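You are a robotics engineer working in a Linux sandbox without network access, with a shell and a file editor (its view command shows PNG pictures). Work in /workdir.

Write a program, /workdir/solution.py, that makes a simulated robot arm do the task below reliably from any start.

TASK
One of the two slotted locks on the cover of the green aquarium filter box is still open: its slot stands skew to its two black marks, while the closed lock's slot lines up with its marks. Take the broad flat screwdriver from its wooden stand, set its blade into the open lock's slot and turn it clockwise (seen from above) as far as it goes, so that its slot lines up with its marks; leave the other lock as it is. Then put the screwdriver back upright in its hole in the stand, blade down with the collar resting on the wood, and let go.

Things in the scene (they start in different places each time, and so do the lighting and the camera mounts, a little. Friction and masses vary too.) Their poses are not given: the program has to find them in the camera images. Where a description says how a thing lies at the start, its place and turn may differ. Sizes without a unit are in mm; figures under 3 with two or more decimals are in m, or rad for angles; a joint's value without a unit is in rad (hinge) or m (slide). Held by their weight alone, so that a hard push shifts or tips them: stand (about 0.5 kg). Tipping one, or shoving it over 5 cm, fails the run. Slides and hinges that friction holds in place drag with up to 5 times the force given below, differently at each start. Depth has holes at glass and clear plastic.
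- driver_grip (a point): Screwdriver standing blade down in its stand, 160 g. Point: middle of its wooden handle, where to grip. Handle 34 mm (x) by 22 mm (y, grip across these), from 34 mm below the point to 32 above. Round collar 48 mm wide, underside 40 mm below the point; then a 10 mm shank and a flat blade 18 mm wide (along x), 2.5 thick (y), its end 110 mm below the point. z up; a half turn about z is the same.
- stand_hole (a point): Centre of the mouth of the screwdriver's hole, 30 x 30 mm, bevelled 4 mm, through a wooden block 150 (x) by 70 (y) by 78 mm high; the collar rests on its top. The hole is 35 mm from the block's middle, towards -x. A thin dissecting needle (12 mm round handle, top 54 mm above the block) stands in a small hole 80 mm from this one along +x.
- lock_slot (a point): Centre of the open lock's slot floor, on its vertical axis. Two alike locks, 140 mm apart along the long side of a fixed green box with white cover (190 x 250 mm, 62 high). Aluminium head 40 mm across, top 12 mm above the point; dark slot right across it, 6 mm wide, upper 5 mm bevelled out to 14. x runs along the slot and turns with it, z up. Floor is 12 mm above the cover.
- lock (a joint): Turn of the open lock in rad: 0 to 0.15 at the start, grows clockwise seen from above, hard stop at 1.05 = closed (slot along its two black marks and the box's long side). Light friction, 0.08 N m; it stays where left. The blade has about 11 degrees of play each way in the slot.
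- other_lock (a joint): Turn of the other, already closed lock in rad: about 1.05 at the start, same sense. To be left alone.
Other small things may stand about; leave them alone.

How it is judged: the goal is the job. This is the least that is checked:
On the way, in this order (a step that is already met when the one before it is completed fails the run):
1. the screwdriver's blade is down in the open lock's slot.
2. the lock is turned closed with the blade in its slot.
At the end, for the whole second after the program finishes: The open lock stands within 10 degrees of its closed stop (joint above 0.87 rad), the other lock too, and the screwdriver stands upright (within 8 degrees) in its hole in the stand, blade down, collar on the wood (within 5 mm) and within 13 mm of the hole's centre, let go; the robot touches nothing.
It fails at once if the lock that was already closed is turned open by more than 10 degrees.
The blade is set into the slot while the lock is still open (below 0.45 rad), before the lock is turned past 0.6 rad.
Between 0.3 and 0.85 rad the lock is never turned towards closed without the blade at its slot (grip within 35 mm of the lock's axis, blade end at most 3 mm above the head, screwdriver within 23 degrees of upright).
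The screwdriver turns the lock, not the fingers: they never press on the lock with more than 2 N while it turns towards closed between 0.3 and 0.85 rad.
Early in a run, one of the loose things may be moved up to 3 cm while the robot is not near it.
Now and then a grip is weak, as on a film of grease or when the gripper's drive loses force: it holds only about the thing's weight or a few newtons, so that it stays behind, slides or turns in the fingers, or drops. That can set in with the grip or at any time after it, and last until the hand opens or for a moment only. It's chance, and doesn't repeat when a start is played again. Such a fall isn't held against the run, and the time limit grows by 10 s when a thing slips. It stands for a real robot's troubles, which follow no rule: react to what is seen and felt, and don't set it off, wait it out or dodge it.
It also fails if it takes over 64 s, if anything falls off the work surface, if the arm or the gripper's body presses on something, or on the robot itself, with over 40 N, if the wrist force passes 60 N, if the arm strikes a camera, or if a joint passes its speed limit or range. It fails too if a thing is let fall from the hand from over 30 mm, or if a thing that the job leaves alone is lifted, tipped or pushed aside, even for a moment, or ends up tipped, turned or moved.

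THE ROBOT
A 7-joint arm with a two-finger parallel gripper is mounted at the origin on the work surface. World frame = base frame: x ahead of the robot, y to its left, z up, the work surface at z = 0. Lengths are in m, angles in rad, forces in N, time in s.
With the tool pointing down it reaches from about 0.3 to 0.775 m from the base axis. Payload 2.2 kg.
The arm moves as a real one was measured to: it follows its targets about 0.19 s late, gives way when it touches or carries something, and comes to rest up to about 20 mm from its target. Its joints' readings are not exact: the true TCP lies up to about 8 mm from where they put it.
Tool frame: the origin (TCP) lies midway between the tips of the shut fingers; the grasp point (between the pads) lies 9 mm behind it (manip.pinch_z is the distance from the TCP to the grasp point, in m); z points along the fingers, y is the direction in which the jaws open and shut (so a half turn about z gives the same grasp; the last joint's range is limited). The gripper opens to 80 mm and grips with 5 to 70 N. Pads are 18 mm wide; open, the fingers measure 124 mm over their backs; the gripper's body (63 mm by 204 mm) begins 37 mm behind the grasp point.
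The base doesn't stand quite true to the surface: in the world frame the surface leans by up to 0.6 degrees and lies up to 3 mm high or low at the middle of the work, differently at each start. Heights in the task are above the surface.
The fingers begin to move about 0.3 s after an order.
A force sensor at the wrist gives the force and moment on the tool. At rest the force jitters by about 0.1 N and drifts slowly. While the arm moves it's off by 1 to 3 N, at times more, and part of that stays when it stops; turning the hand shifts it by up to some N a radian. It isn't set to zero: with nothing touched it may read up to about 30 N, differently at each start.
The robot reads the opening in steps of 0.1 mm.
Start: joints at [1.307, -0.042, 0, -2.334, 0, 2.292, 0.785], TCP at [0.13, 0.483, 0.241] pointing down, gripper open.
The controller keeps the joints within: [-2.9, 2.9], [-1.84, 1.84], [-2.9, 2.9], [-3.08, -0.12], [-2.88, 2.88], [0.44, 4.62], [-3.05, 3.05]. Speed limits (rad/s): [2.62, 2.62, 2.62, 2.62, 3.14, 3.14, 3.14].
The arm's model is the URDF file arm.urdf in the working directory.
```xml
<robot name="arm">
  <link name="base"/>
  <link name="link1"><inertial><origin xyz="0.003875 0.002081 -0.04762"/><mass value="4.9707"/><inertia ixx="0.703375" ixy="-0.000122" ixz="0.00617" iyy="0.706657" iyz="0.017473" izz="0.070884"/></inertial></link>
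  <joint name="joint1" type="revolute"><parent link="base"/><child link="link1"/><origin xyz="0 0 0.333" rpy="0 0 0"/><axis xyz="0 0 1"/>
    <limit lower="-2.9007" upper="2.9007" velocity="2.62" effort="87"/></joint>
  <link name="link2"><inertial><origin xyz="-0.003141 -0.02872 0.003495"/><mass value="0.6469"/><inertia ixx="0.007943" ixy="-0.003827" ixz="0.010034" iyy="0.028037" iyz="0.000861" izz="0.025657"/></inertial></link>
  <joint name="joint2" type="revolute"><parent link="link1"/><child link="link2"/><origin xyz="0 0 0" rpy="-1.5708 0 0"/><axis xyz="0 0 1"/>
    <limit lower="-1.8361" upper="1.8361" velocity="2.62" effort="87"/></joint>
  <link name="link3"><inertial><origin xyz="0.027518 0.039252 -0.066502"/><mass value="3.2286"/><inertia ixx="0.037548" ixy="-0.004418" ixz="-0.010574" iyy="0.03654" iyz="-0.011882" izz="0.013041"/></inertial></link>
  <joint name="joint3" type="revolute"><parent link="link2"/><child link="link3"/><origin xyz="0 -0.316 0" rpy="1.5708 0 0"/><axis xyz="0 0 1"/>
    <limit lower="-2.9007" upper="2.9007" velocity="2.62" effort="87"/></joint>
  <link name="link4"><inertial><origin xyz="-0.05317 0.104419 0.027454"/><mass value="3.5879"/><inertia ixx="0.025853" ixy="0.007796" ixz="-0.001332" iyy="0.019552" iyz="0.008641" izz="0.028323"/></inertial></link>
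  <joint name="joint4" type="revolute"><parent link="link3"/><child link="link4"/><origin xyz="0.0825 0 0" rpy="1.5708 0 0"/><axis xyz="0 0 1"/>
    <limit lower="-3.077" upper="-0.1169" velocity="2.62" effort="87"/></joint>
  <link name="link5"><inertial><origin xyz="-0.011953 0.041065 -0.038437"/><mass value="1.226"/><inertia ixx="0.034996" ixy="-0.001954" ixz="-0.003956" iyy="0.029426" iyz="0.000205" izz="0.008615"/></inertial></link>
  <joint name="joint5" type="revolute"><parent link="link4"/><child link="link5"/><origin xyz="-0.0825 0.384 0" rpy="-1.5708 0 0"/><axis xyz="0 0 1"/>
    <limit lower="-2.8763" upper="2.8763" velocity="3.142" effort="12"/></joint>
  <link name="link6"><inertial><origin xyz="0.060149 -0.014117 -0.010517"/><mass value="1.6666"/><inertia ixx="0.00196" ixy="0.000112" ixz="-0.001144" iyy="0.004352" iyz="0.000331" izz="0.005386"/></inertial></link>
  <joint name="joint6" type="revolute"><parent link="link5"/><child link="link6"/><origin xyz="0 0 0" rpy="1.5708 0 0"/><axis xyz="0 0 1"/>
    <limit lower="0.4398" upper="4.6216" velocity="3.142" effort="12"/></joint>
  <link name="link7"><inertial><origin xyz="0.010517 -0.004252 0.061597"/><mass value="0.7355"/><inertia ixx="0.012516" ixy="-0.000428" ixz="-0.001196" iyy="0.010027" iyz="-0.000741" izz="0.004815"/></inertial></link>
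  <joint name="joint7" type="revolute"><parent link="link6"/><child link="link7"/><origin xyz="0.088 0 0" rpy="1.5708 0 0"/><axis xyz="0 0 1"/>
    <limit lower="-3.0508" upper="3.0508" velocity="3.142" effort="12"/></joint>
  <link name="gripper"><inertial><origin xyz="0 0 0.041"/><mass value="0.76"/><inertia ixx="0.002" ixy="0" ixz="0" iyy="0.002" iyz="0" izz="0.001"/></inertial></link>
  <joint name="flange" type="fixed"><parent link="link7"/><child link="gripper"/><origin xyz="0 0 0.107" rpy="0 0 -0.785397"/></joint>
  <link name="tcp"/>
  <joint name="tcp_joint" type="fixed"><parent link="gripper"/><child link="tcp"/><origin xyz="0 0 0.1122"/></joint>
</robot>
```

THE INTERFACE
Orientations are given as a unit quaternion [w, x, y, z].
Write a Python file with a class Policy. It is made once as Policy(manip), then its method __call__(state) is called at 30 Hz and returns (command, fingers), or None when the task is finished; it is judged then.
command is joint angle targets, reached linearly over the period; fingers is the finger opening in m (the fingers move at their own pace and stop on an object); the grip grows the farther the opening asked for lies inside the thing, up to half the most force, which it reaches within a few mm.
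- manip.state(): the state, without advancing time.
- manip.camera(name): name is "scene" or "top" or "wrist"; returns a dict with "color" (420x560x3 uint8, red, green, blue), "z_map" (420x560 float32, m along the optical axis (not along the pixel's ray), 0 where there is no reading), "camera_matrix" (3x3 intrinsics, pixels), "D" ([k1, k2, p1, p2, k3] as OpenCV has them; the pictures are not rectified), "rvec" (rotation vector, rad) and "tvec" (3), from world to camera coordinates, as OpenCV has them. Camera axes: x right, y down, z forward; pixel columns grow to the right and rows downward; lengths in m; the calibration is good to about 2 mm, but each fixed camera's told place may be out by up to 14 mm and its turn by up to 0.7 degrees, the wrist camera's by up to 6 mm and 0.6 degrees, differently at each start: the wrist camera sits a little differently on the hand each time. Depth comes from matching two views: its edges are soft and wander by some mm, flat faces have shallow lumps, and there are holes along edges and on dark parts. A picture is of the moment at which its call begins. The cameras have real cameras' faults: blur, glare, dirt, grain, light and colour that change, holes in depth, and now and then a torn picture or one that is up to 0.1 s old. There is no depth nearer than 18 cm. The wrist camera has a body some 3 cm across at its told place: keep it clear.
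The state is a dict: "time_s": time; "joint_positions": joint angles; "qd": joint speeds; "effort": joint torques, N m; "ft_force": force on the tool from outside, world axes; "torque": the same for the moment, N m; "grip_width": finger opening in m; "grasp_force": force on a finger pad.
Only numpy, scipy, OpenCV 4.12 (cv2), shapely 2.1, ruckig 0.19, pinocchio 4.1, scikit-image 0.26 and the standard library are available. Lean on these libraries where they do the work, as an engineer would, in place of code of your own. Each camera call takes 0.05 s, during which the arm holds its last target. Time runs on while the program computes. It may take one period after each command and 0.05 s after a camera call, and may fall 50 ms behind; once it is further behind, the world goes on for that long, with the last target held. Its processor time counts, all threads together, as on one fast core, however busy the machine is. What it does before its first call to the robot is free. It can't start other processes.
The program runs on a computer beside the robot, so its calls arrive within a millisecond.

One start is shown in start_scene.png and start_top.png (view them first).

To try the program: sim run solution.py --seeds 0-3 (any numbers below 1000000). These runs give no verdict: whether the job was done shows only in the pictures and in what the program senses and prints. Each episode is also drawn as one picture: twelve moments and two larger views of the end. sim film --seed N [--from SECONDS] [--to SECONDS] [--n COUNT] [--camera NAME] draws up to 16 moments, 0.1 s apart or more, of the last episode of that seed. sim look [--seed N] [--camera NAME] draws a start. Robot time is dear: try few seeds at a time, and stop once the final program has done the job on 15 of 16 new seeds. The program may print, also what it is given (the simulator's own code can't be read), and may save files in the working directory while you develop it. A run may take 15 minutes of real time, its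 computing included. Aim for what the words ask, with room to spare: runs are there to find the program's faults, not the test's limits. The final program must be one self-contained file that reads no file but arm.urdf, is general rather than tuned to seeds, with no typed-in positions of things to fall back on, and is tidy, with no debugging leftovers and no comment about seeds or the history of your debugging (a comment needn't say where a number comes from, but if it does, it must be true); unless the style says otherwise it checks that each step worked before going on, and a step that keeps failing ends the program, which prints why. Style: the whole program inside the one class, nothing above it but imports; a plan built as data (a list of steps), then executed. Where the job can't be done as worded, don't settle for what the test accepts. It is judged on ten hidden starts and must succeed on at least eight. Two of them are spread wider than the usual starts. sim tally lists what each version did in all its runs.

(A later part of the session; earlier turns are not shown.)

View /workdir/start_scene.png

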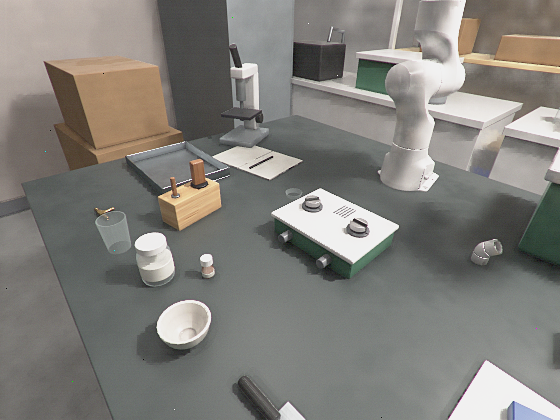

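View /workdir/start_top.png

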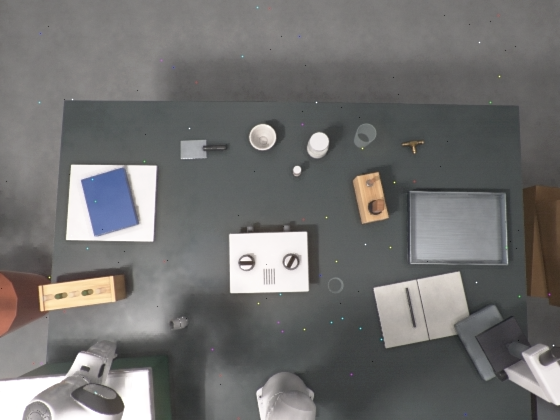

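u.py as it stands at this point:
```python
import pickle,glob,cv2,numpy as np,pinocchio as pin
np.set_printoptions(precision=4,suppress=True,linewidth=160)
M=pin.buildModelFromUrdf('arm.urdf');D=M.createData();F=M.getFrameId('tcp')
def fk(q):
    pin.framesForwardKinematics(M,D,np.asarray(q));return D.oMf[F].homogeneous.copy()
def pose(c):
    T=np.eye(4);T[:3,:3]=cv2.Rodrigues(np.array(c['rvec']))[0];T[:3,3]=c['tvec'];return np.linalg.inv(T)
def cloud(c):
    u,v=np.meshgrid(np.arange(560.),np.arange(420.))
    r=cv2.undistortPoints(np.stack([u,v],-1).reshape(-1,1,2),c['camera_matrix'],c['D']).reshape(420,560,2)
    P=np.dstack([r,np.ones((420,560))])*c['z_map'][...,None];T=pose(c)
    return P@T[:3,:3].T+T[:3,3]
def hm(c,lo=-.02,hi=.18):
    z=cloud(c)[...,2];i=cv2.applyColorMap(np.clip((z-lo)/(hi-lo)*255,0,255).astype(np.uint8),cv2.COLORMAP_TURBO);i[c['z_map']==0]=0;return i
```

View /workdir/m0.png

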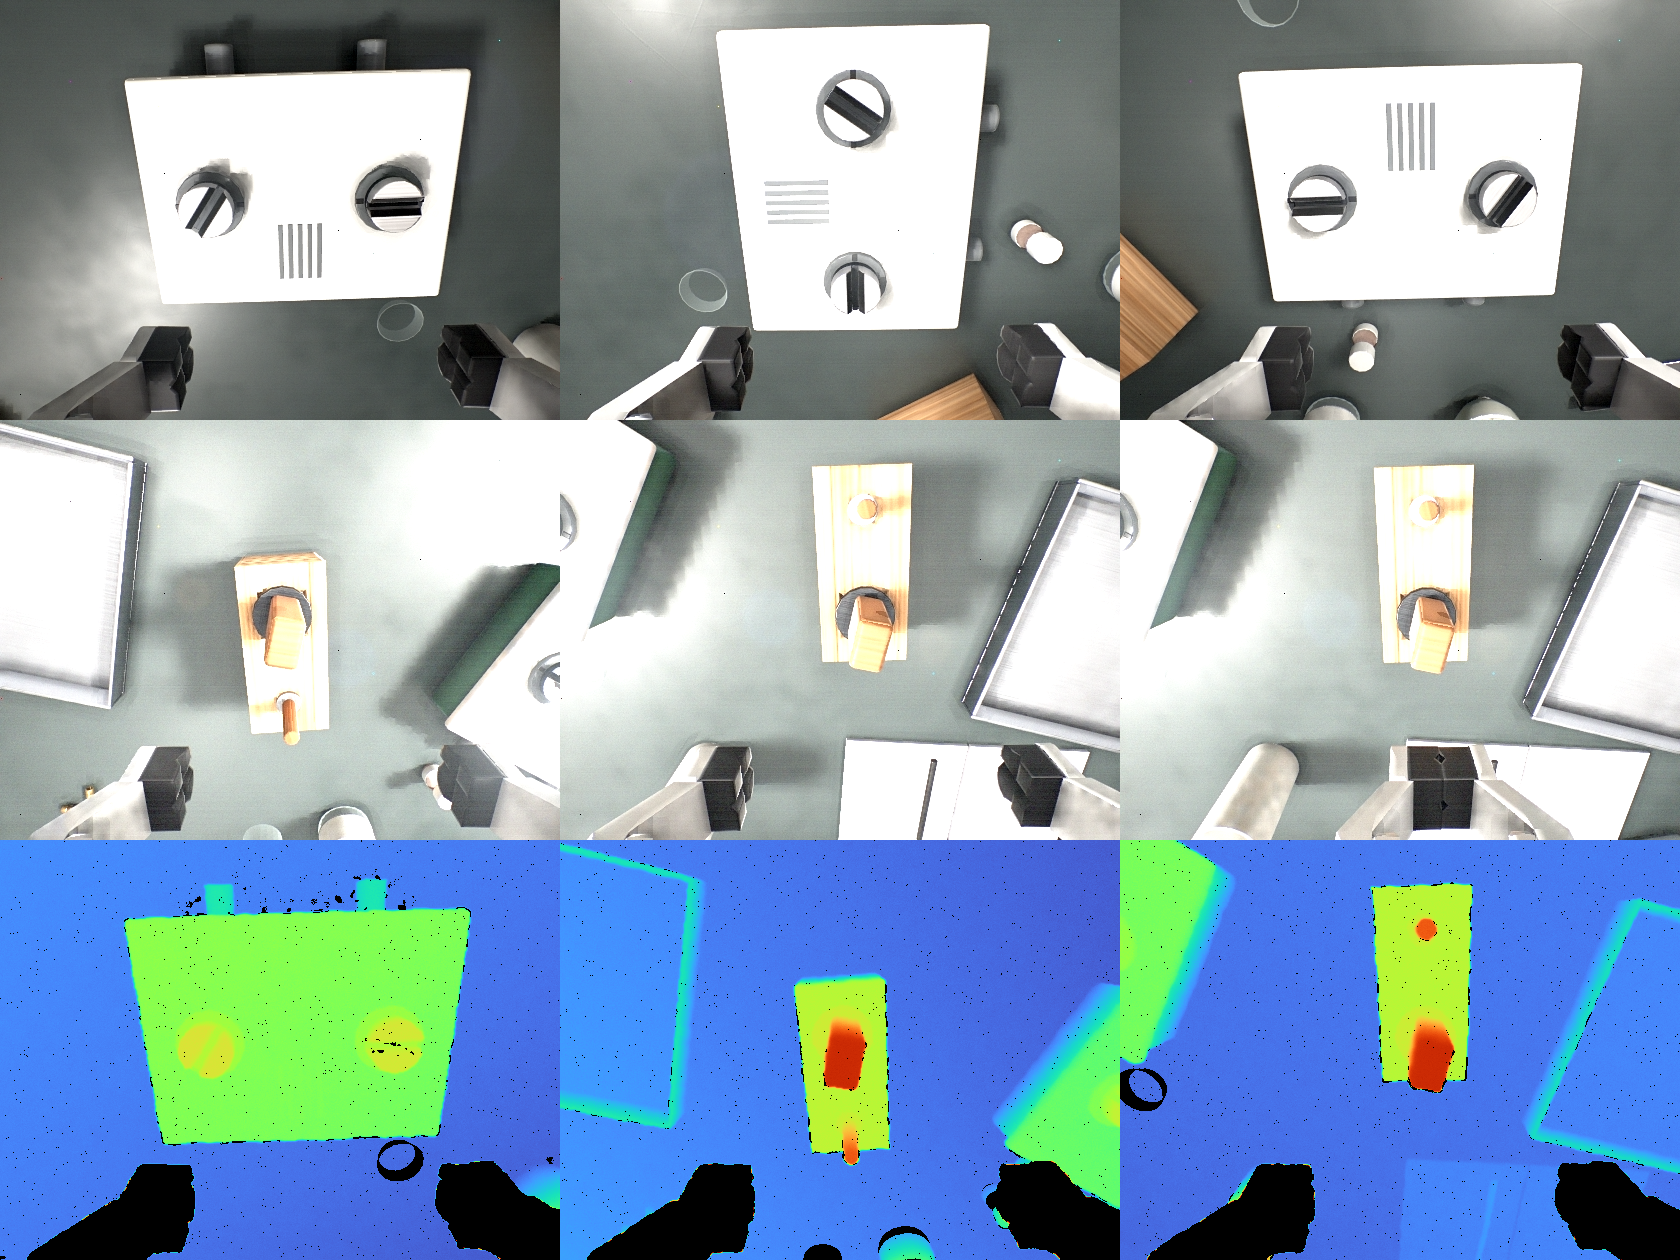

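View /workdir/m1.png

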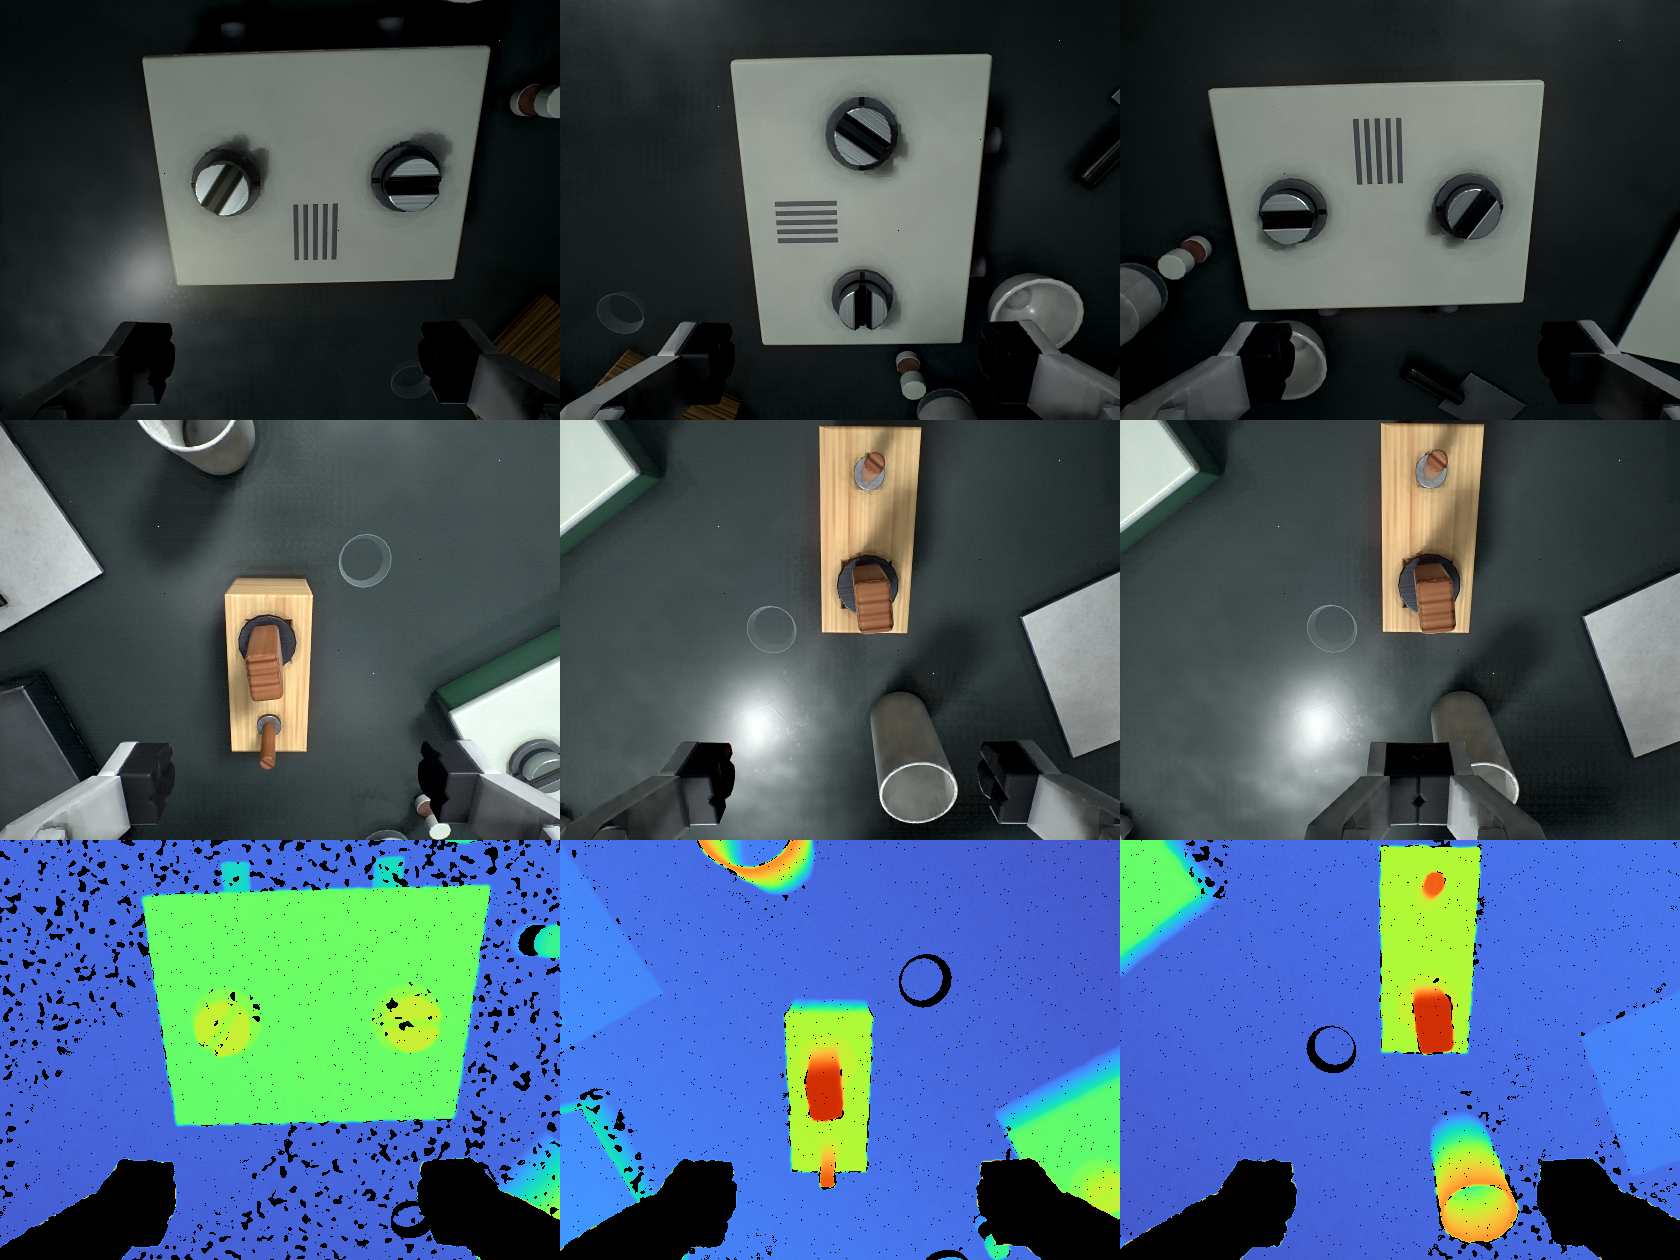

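```bash
cd /workdir; cat > fit.py <<'E'
from u import *
from scipy.optimize import least_squares
for f in sorted(glob.glob('d/ex*')):
    log,pics=pickle.load(open(f,'rb'))
    t=np.array([l[0]['time_s'] for l in log]);q=np.array([l[0]['joint_positions'] for l in log]);qd=np.array([l[0]['qd'] for l in log]);c=np.array([l[1]+l[2] for l in log]).clip(-3.05,3.05)
    qdd=np.gradient(qd,t,axis=0)
    for j in range(7):
        m=(abs(qd[:,j])>.01)&(abs(qd[:,j])<1.5)
        if m.sum()<10: continue
        best=None
        for d in np.arange(0.0,.2,.01):
            e=np.interp(t-d,t+1/30,c[:,j])-q[:,j]
            A=np.c_[qd[:,j],np.sign(qd[:,j]),qdd[:,j],np.ones(len(t))]
            w=np.linalg.lstsq(A[m],e[m],rcond=None)[0];r=np.std(A[m]@w-e[m])
            if best is None or r<best[0]:best=(r,d,w)
        st=abs(qd[:,j])<.004
        print(j+1,m.sum(),'res %.4f d %.2f'%best[:2],best[2], np.percentile((c-q)[st,j],[15,50,85]))
    for tag,cc,s in pics[1:]:
        P=cloud(cc)[cc['z_map']>0]; A=np.c_[P[:,:2]-P[:,:2].mean(0),np.ones(len(P))]; o=[]
        for z0 in (0,.062 if 'box' in tag else .078):
            m=abs(P[:,2]-z0)<.012
            for tol in (.004,.002,.002):
                w=np.linalg.lstsq(A[m],P[m,2],rcond=None)[0]; m=abs(P[:,2]-A@w)<tol
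            o+=[w,round(np.std((P[:,2]-A@w)[m]),4)]
        import shapely
        top=P[m][:,:2].astype(np.float32); ctr=np.median(top,0); top=top[np.linalg.norm(top-ctr,axis=1)<(.17 if 'box' in tag else .1)]
        print(tag,*o,np.hstack(cv2.minAreaRect(top*1000)).round(1))
E
python3 fit.py
```

```bash
cd /workdir; python3 -c "
from u import *
r=[]
for k,f in enumerate(sorted(glob.glob('d/ex*'))):
    log,pics=pickle.load(open(f,'rb'))
    r.append(np.hstack([cv2.resize(pics[i][1]['color'][290:420,120:520,::-1],None,fx=2,fy=2,interpolation=cv2.INTER_CUBIC) for i in (5,6)]))
    r.append(np.hstack([cv2.resize(pics[i][1]['color'][130:260,120:520,::-1],None,fx=2,fy=2,interpolation=cv2.INTER_CUBIC) for i in (1,3)]))
cv2.imwrite('m.png',np.vstack(r))
print([(round(l[0]['time_s'],2),l[0]['grip_width']) for l in log if 17.9<l[0]['time_s']<19.6][::2])
"
```

View /workdir/m.png

```text
1 151 res 0.0037 d 0.00 [ 0.1697  0.0082  0.0159 -0.0064] [-0.0163 -0.0045  0.002 ]
2 129 res 0.0110 d 0.09 [ 0.1518  0.0144  0.0111 -0.0151] [-0.0007  0.0035  0.0048]
3 77 res 0.0036 d 0.08 [0.0352 0.0079 0.0172 0.0126] [0.     0.0041 0.0164]
4 140 res 0.0105 d 0.09 [ 0.1432  0.0182  0.0055 -0.0042] [0.0105 0.0193 0.0225]
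6 124 res 0.0053 d 0.09 [ 0.1101  0.0205  0.0059 -0.0067] [-0.0291 -0.0249 -0.009 ]
7 258 res 0.0061 d 0.07 [0.1168 0.0215 0.0021 0.0054] [-0.0139  0.0138  0.0206]
box0 [0.0205 0.0088 0.01  ] 0.0007 [0.0201 0.0089 0.0719] 0.0007 [552.3  74.8 246.5 187.5  73.5]
box1 [ 0.0098 -0.0003  0.0099] 0.0007 [0.0095 0.     0.0718] 0.0007 [554.7  72.2 246.6 187.   73.4]
box2 [ 0.0188 -0.0109  0.0107] 0.0007 [ 0.0183 -0.0103  0.0725] 0.0007 [558.   74.3 246.7 187.1  73.5]
stand0 [ 0.0167 -0.0209  0.0094] 0.0007 [ 0.0326 -0.0832  0.0875] 0.0012 [ 568.7 -247.3  164.6   68.6   16.9]
stand1 [ 0.0072 -0.0052  0.0085] 0.0008 [ 0.0043 -0.0773  0.0866] 0.001 [540.  -38.   60.2 144.8  86.6]
shut [ 0.0076 -0.0041  0.0084] 0.0008 [ 0.0029 -0.0773  0.0867] 0.001 [543.4 -27.2  62.2 144.8  75.2]
low [ 0.0078 -0.0031  0.0082] 0.0007 [ 0.0088 -0.0855  0.0851] 0.0011 [ 556.4 -251.2  149.5   69.7   16.8]
1 155 res 0.0044 d 0.00 [ 0.1701  0.0102  0.0164 -0.0041] [-0.0155 -0.0034  0.0065]
2 183 res 0.0085 d 0.11 [ 0.1386  0.0144  0.0087 -0.0167] [-0.0249  0.0033  0.0072]
3 82 res 0.0032 d 0.00 [0.1921 0.0059 0.0183 0.0126] [0.     0.0017 0.0161]
4 181 res 0.0117 d 0.12 [ 0.1376  0.0172  0.0012 -0.0078] [-0.0212  0.0144  0.024 ]
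6 145 res 0.0105 d 0.19 [-0.0204  0.034  -0.003  -0.0037] [-0.0321 -0.0146  0.0209]
7 209 res 0.0046 d 0.08 [0.11   0.019  0.0009 0.005 ] [-0.0147  0.0246  0.0258]
box0 [ 0.0092 -0.0024  0.0049] 0.0007 [ 0.0087 -0.0026  0.067 ] 0.0007 [635.  152.9 187.7 247.   15.7]
box1 [ 0.0101 -0.009   0.0054] 0.0007 [ 0.0098 -0.0092  0.0674] 0.0007 [634.1 145.4 187.1 248.1  15.3]
box2 [ 0.0167 -0.008   0.0056] 0.0007 [ 0.0165 -0.0081  0.0676] 0.0007 [655.3 149.  216.7 246.5  15.5]
stand0 [ 0.0085 -0.0187  0.0061] 0.0007 [ 0.0006 -0.0492  0.0839] 0.001 [ 481.7 -159.6   68.7  151.6   73.3]
stand1 [ 0.0048 -0.01    0.0051] 0.0007 [-0.0063 -0.0828  0.08  ] 0.0011 [ 487.8 -151.6   69.5  133.9   73.2]
shut [ 0.0048 -0.01    0.0051] 0.0007 [-0.0112 -0.0812  0.0803] 0.0011 [ 487.2 -151.4   69.4  134.4   73.3]
low [ 0.0053 -0.0089  0.0052] 0.0007 [ 0.0056 -0.009   0.0833] 0.0007 [ 473.4 -147.2   69.9  137.5   73.3]
```

```text
[(17.97, 0.079946), (18.03, 0.079946), (18.1, 0.079946), (18.17, 0.079946), (18.23, 0.079946), (18.3, 0.07881), (18.37, 0.07384), (18.43, 0.067592), (18.5, 0.06091800000000001), (18.57, 0.054386000000000004), (18.63, 0.047712000000000004), (18.7, 0.041038000000000005), (18.77, 0.034364000000000006), (18.83, 0.027690000000000003), (18.9, 0.021016), (18.97, 0.014342), (19.03, 0.007668), (19.1, 0.00213), (19.17, 0.000568), (19.23, 0.00042600000000000005), (19.3, 0.00042600000000000005), (19.37, 0.00042600000000000005), (19.43, 0.00042600000000000005), (19.55, 0.00042600000000000005)]
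```

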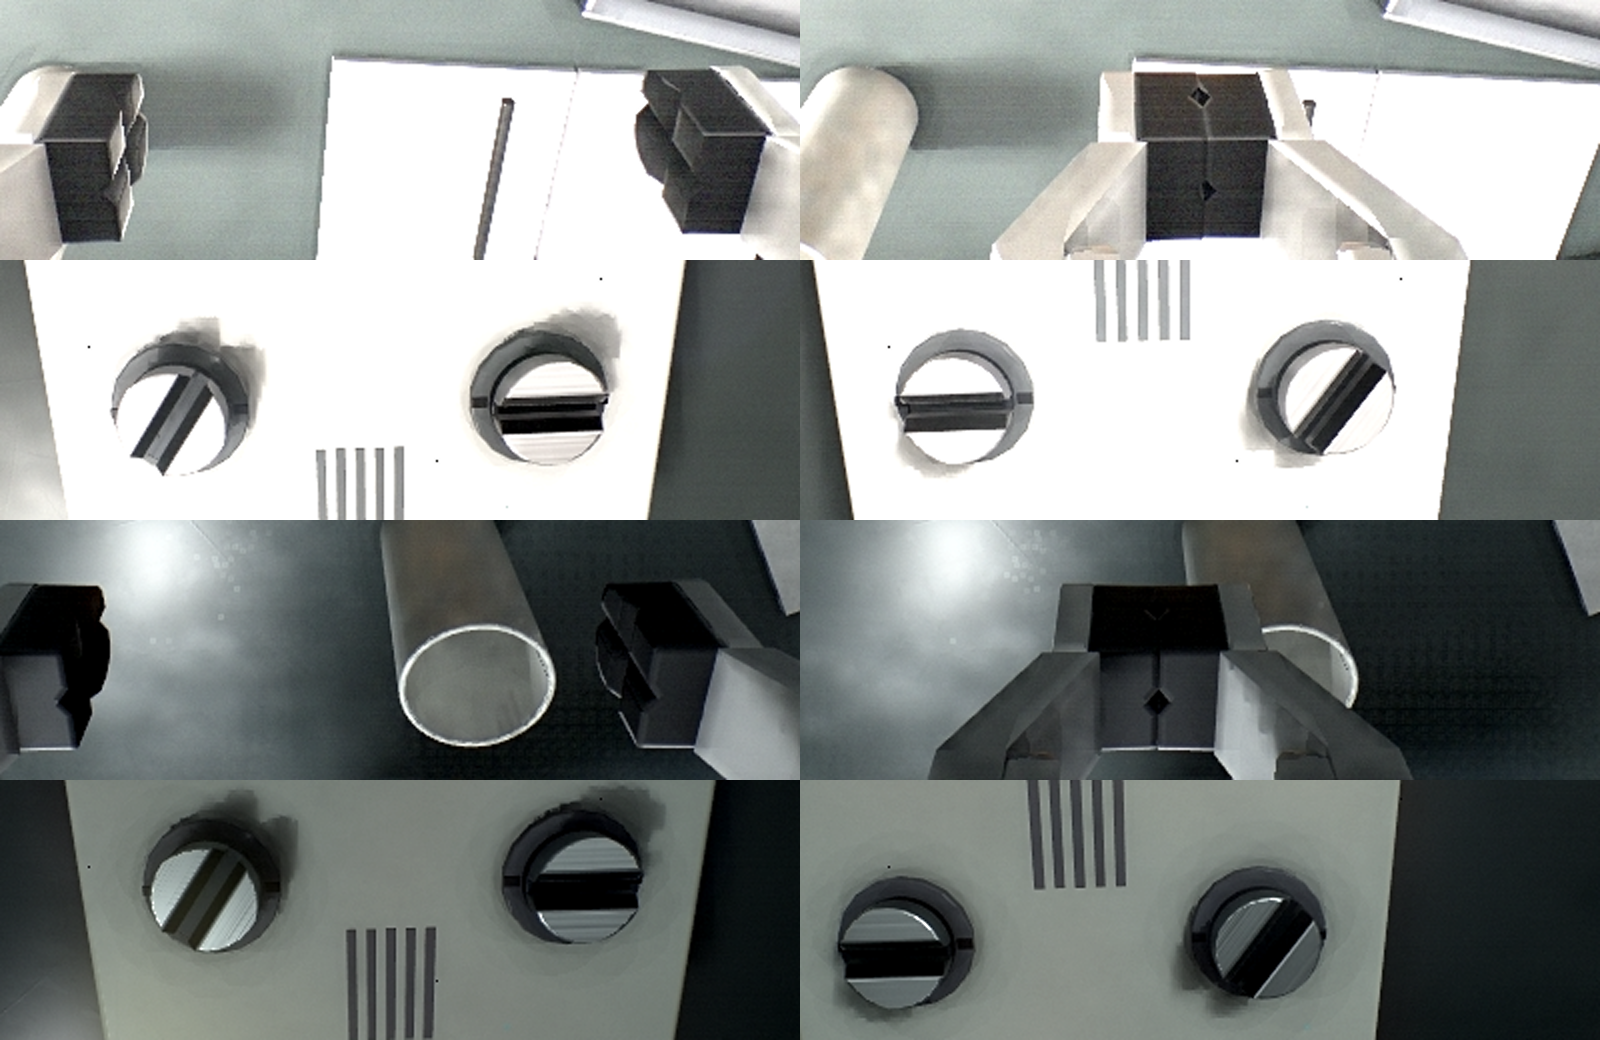

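```bash
cd /workdir; cat > cs.py <<'E'
import numpy as np
rng=np.random.default_rng(0);N=400
def run(fh,ki,kd,w,lag=.13,dl=3):
    rng=np.random.default_rng(0)
    f=.018*rng.uniform(.75,1.3,N);b=rng.uniform(-.012,.012,N);tau=rng.uniform(.09,.16,N);m=rng.uniform(.002,.01,N)
    q=np.zeros(N);v=np.zeros(N);I=np.zeros(N);d=np.zeros(N);qm=np.zeros(N);refs=[np.zeros(N)]*5;cm=[np.zeros(N)]*4;out=[]
    r=np.zeros(N)
    for amp,T in((.5,1.5),(.15,1),(.01,.3),(.05,1)):
        a=r.copy();g=a+amp*rng.uniform(-1,1,N);n=int(T*30)
        for i in range(1,n+37):
            u=min(i/n,1);r=a+(g-a)*u**3*(10-15*u+6*u*u);dr=r-refs[-1];refs.append(r)
            qm+=(refs[-1-dl]-qm)/30/lag;e=qm-q
            slow=1/(1+(np.abs(refs[-1]-refs[-8])/.02)**2)
            I+=ki*e/30*slow;d=np.clip(d+(dr+kd*e/30*slow)/w,-1,1);cm.append(r+I+fh*d)
            for k in range(10):
                c=cm[-5]+(cm[-4]-cm[-5])*(k+1)/10;h=1/300
                x=m*v/h+c-q-b; v=np.sign(x)*np.maximum(abs(x)-f,0)/(m/h+tau);q=q+v*h
            if i in(n+12,n+21,n+36):out.append(np.sqrt(np.mean((q-r)**2))*1e3)
    return np.round(out,1)
for p in[(0,3,0,.002),(.012,2,0,.002),(.012,3,0,.002),(.012,2,3,.002),(.012,3,3,.002),(.012,2,8,.002),(.012,1.5,8,.002),(.015,2,3,.002),(.015,2,1.5,.002),(.015,2.5,2,.004),(.015,1.5,3,.004)]:print(p,run(*p))
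E
python3 cs.py
```

```text
Traceback (most recent call last):
  File "/workdir/cs.py", line 20, in <module>
    for p in[(0,3,0,.002),(.012,2,0,.002),(.012,3,0,.002),(.012,2,3,.002),(.012,3,3,.002),(.012,2,8,.002),(.012,1.5,8,.002),(.015,2,3,.002),(.015,2,1.5,.002),(.015,2.5,2,.004),(.015,1.5,3,.004)]:print(p,run(*p))
                                                                                                                                                                                                           ~~~^^^^
  File "/workdir/cs.py", line 13, in run
    slow=1/(1+(np.abs(refs[-1]-refs[-8])/.02)**2)
                               ~~~~^^^^
IndexError: list index out of range
```

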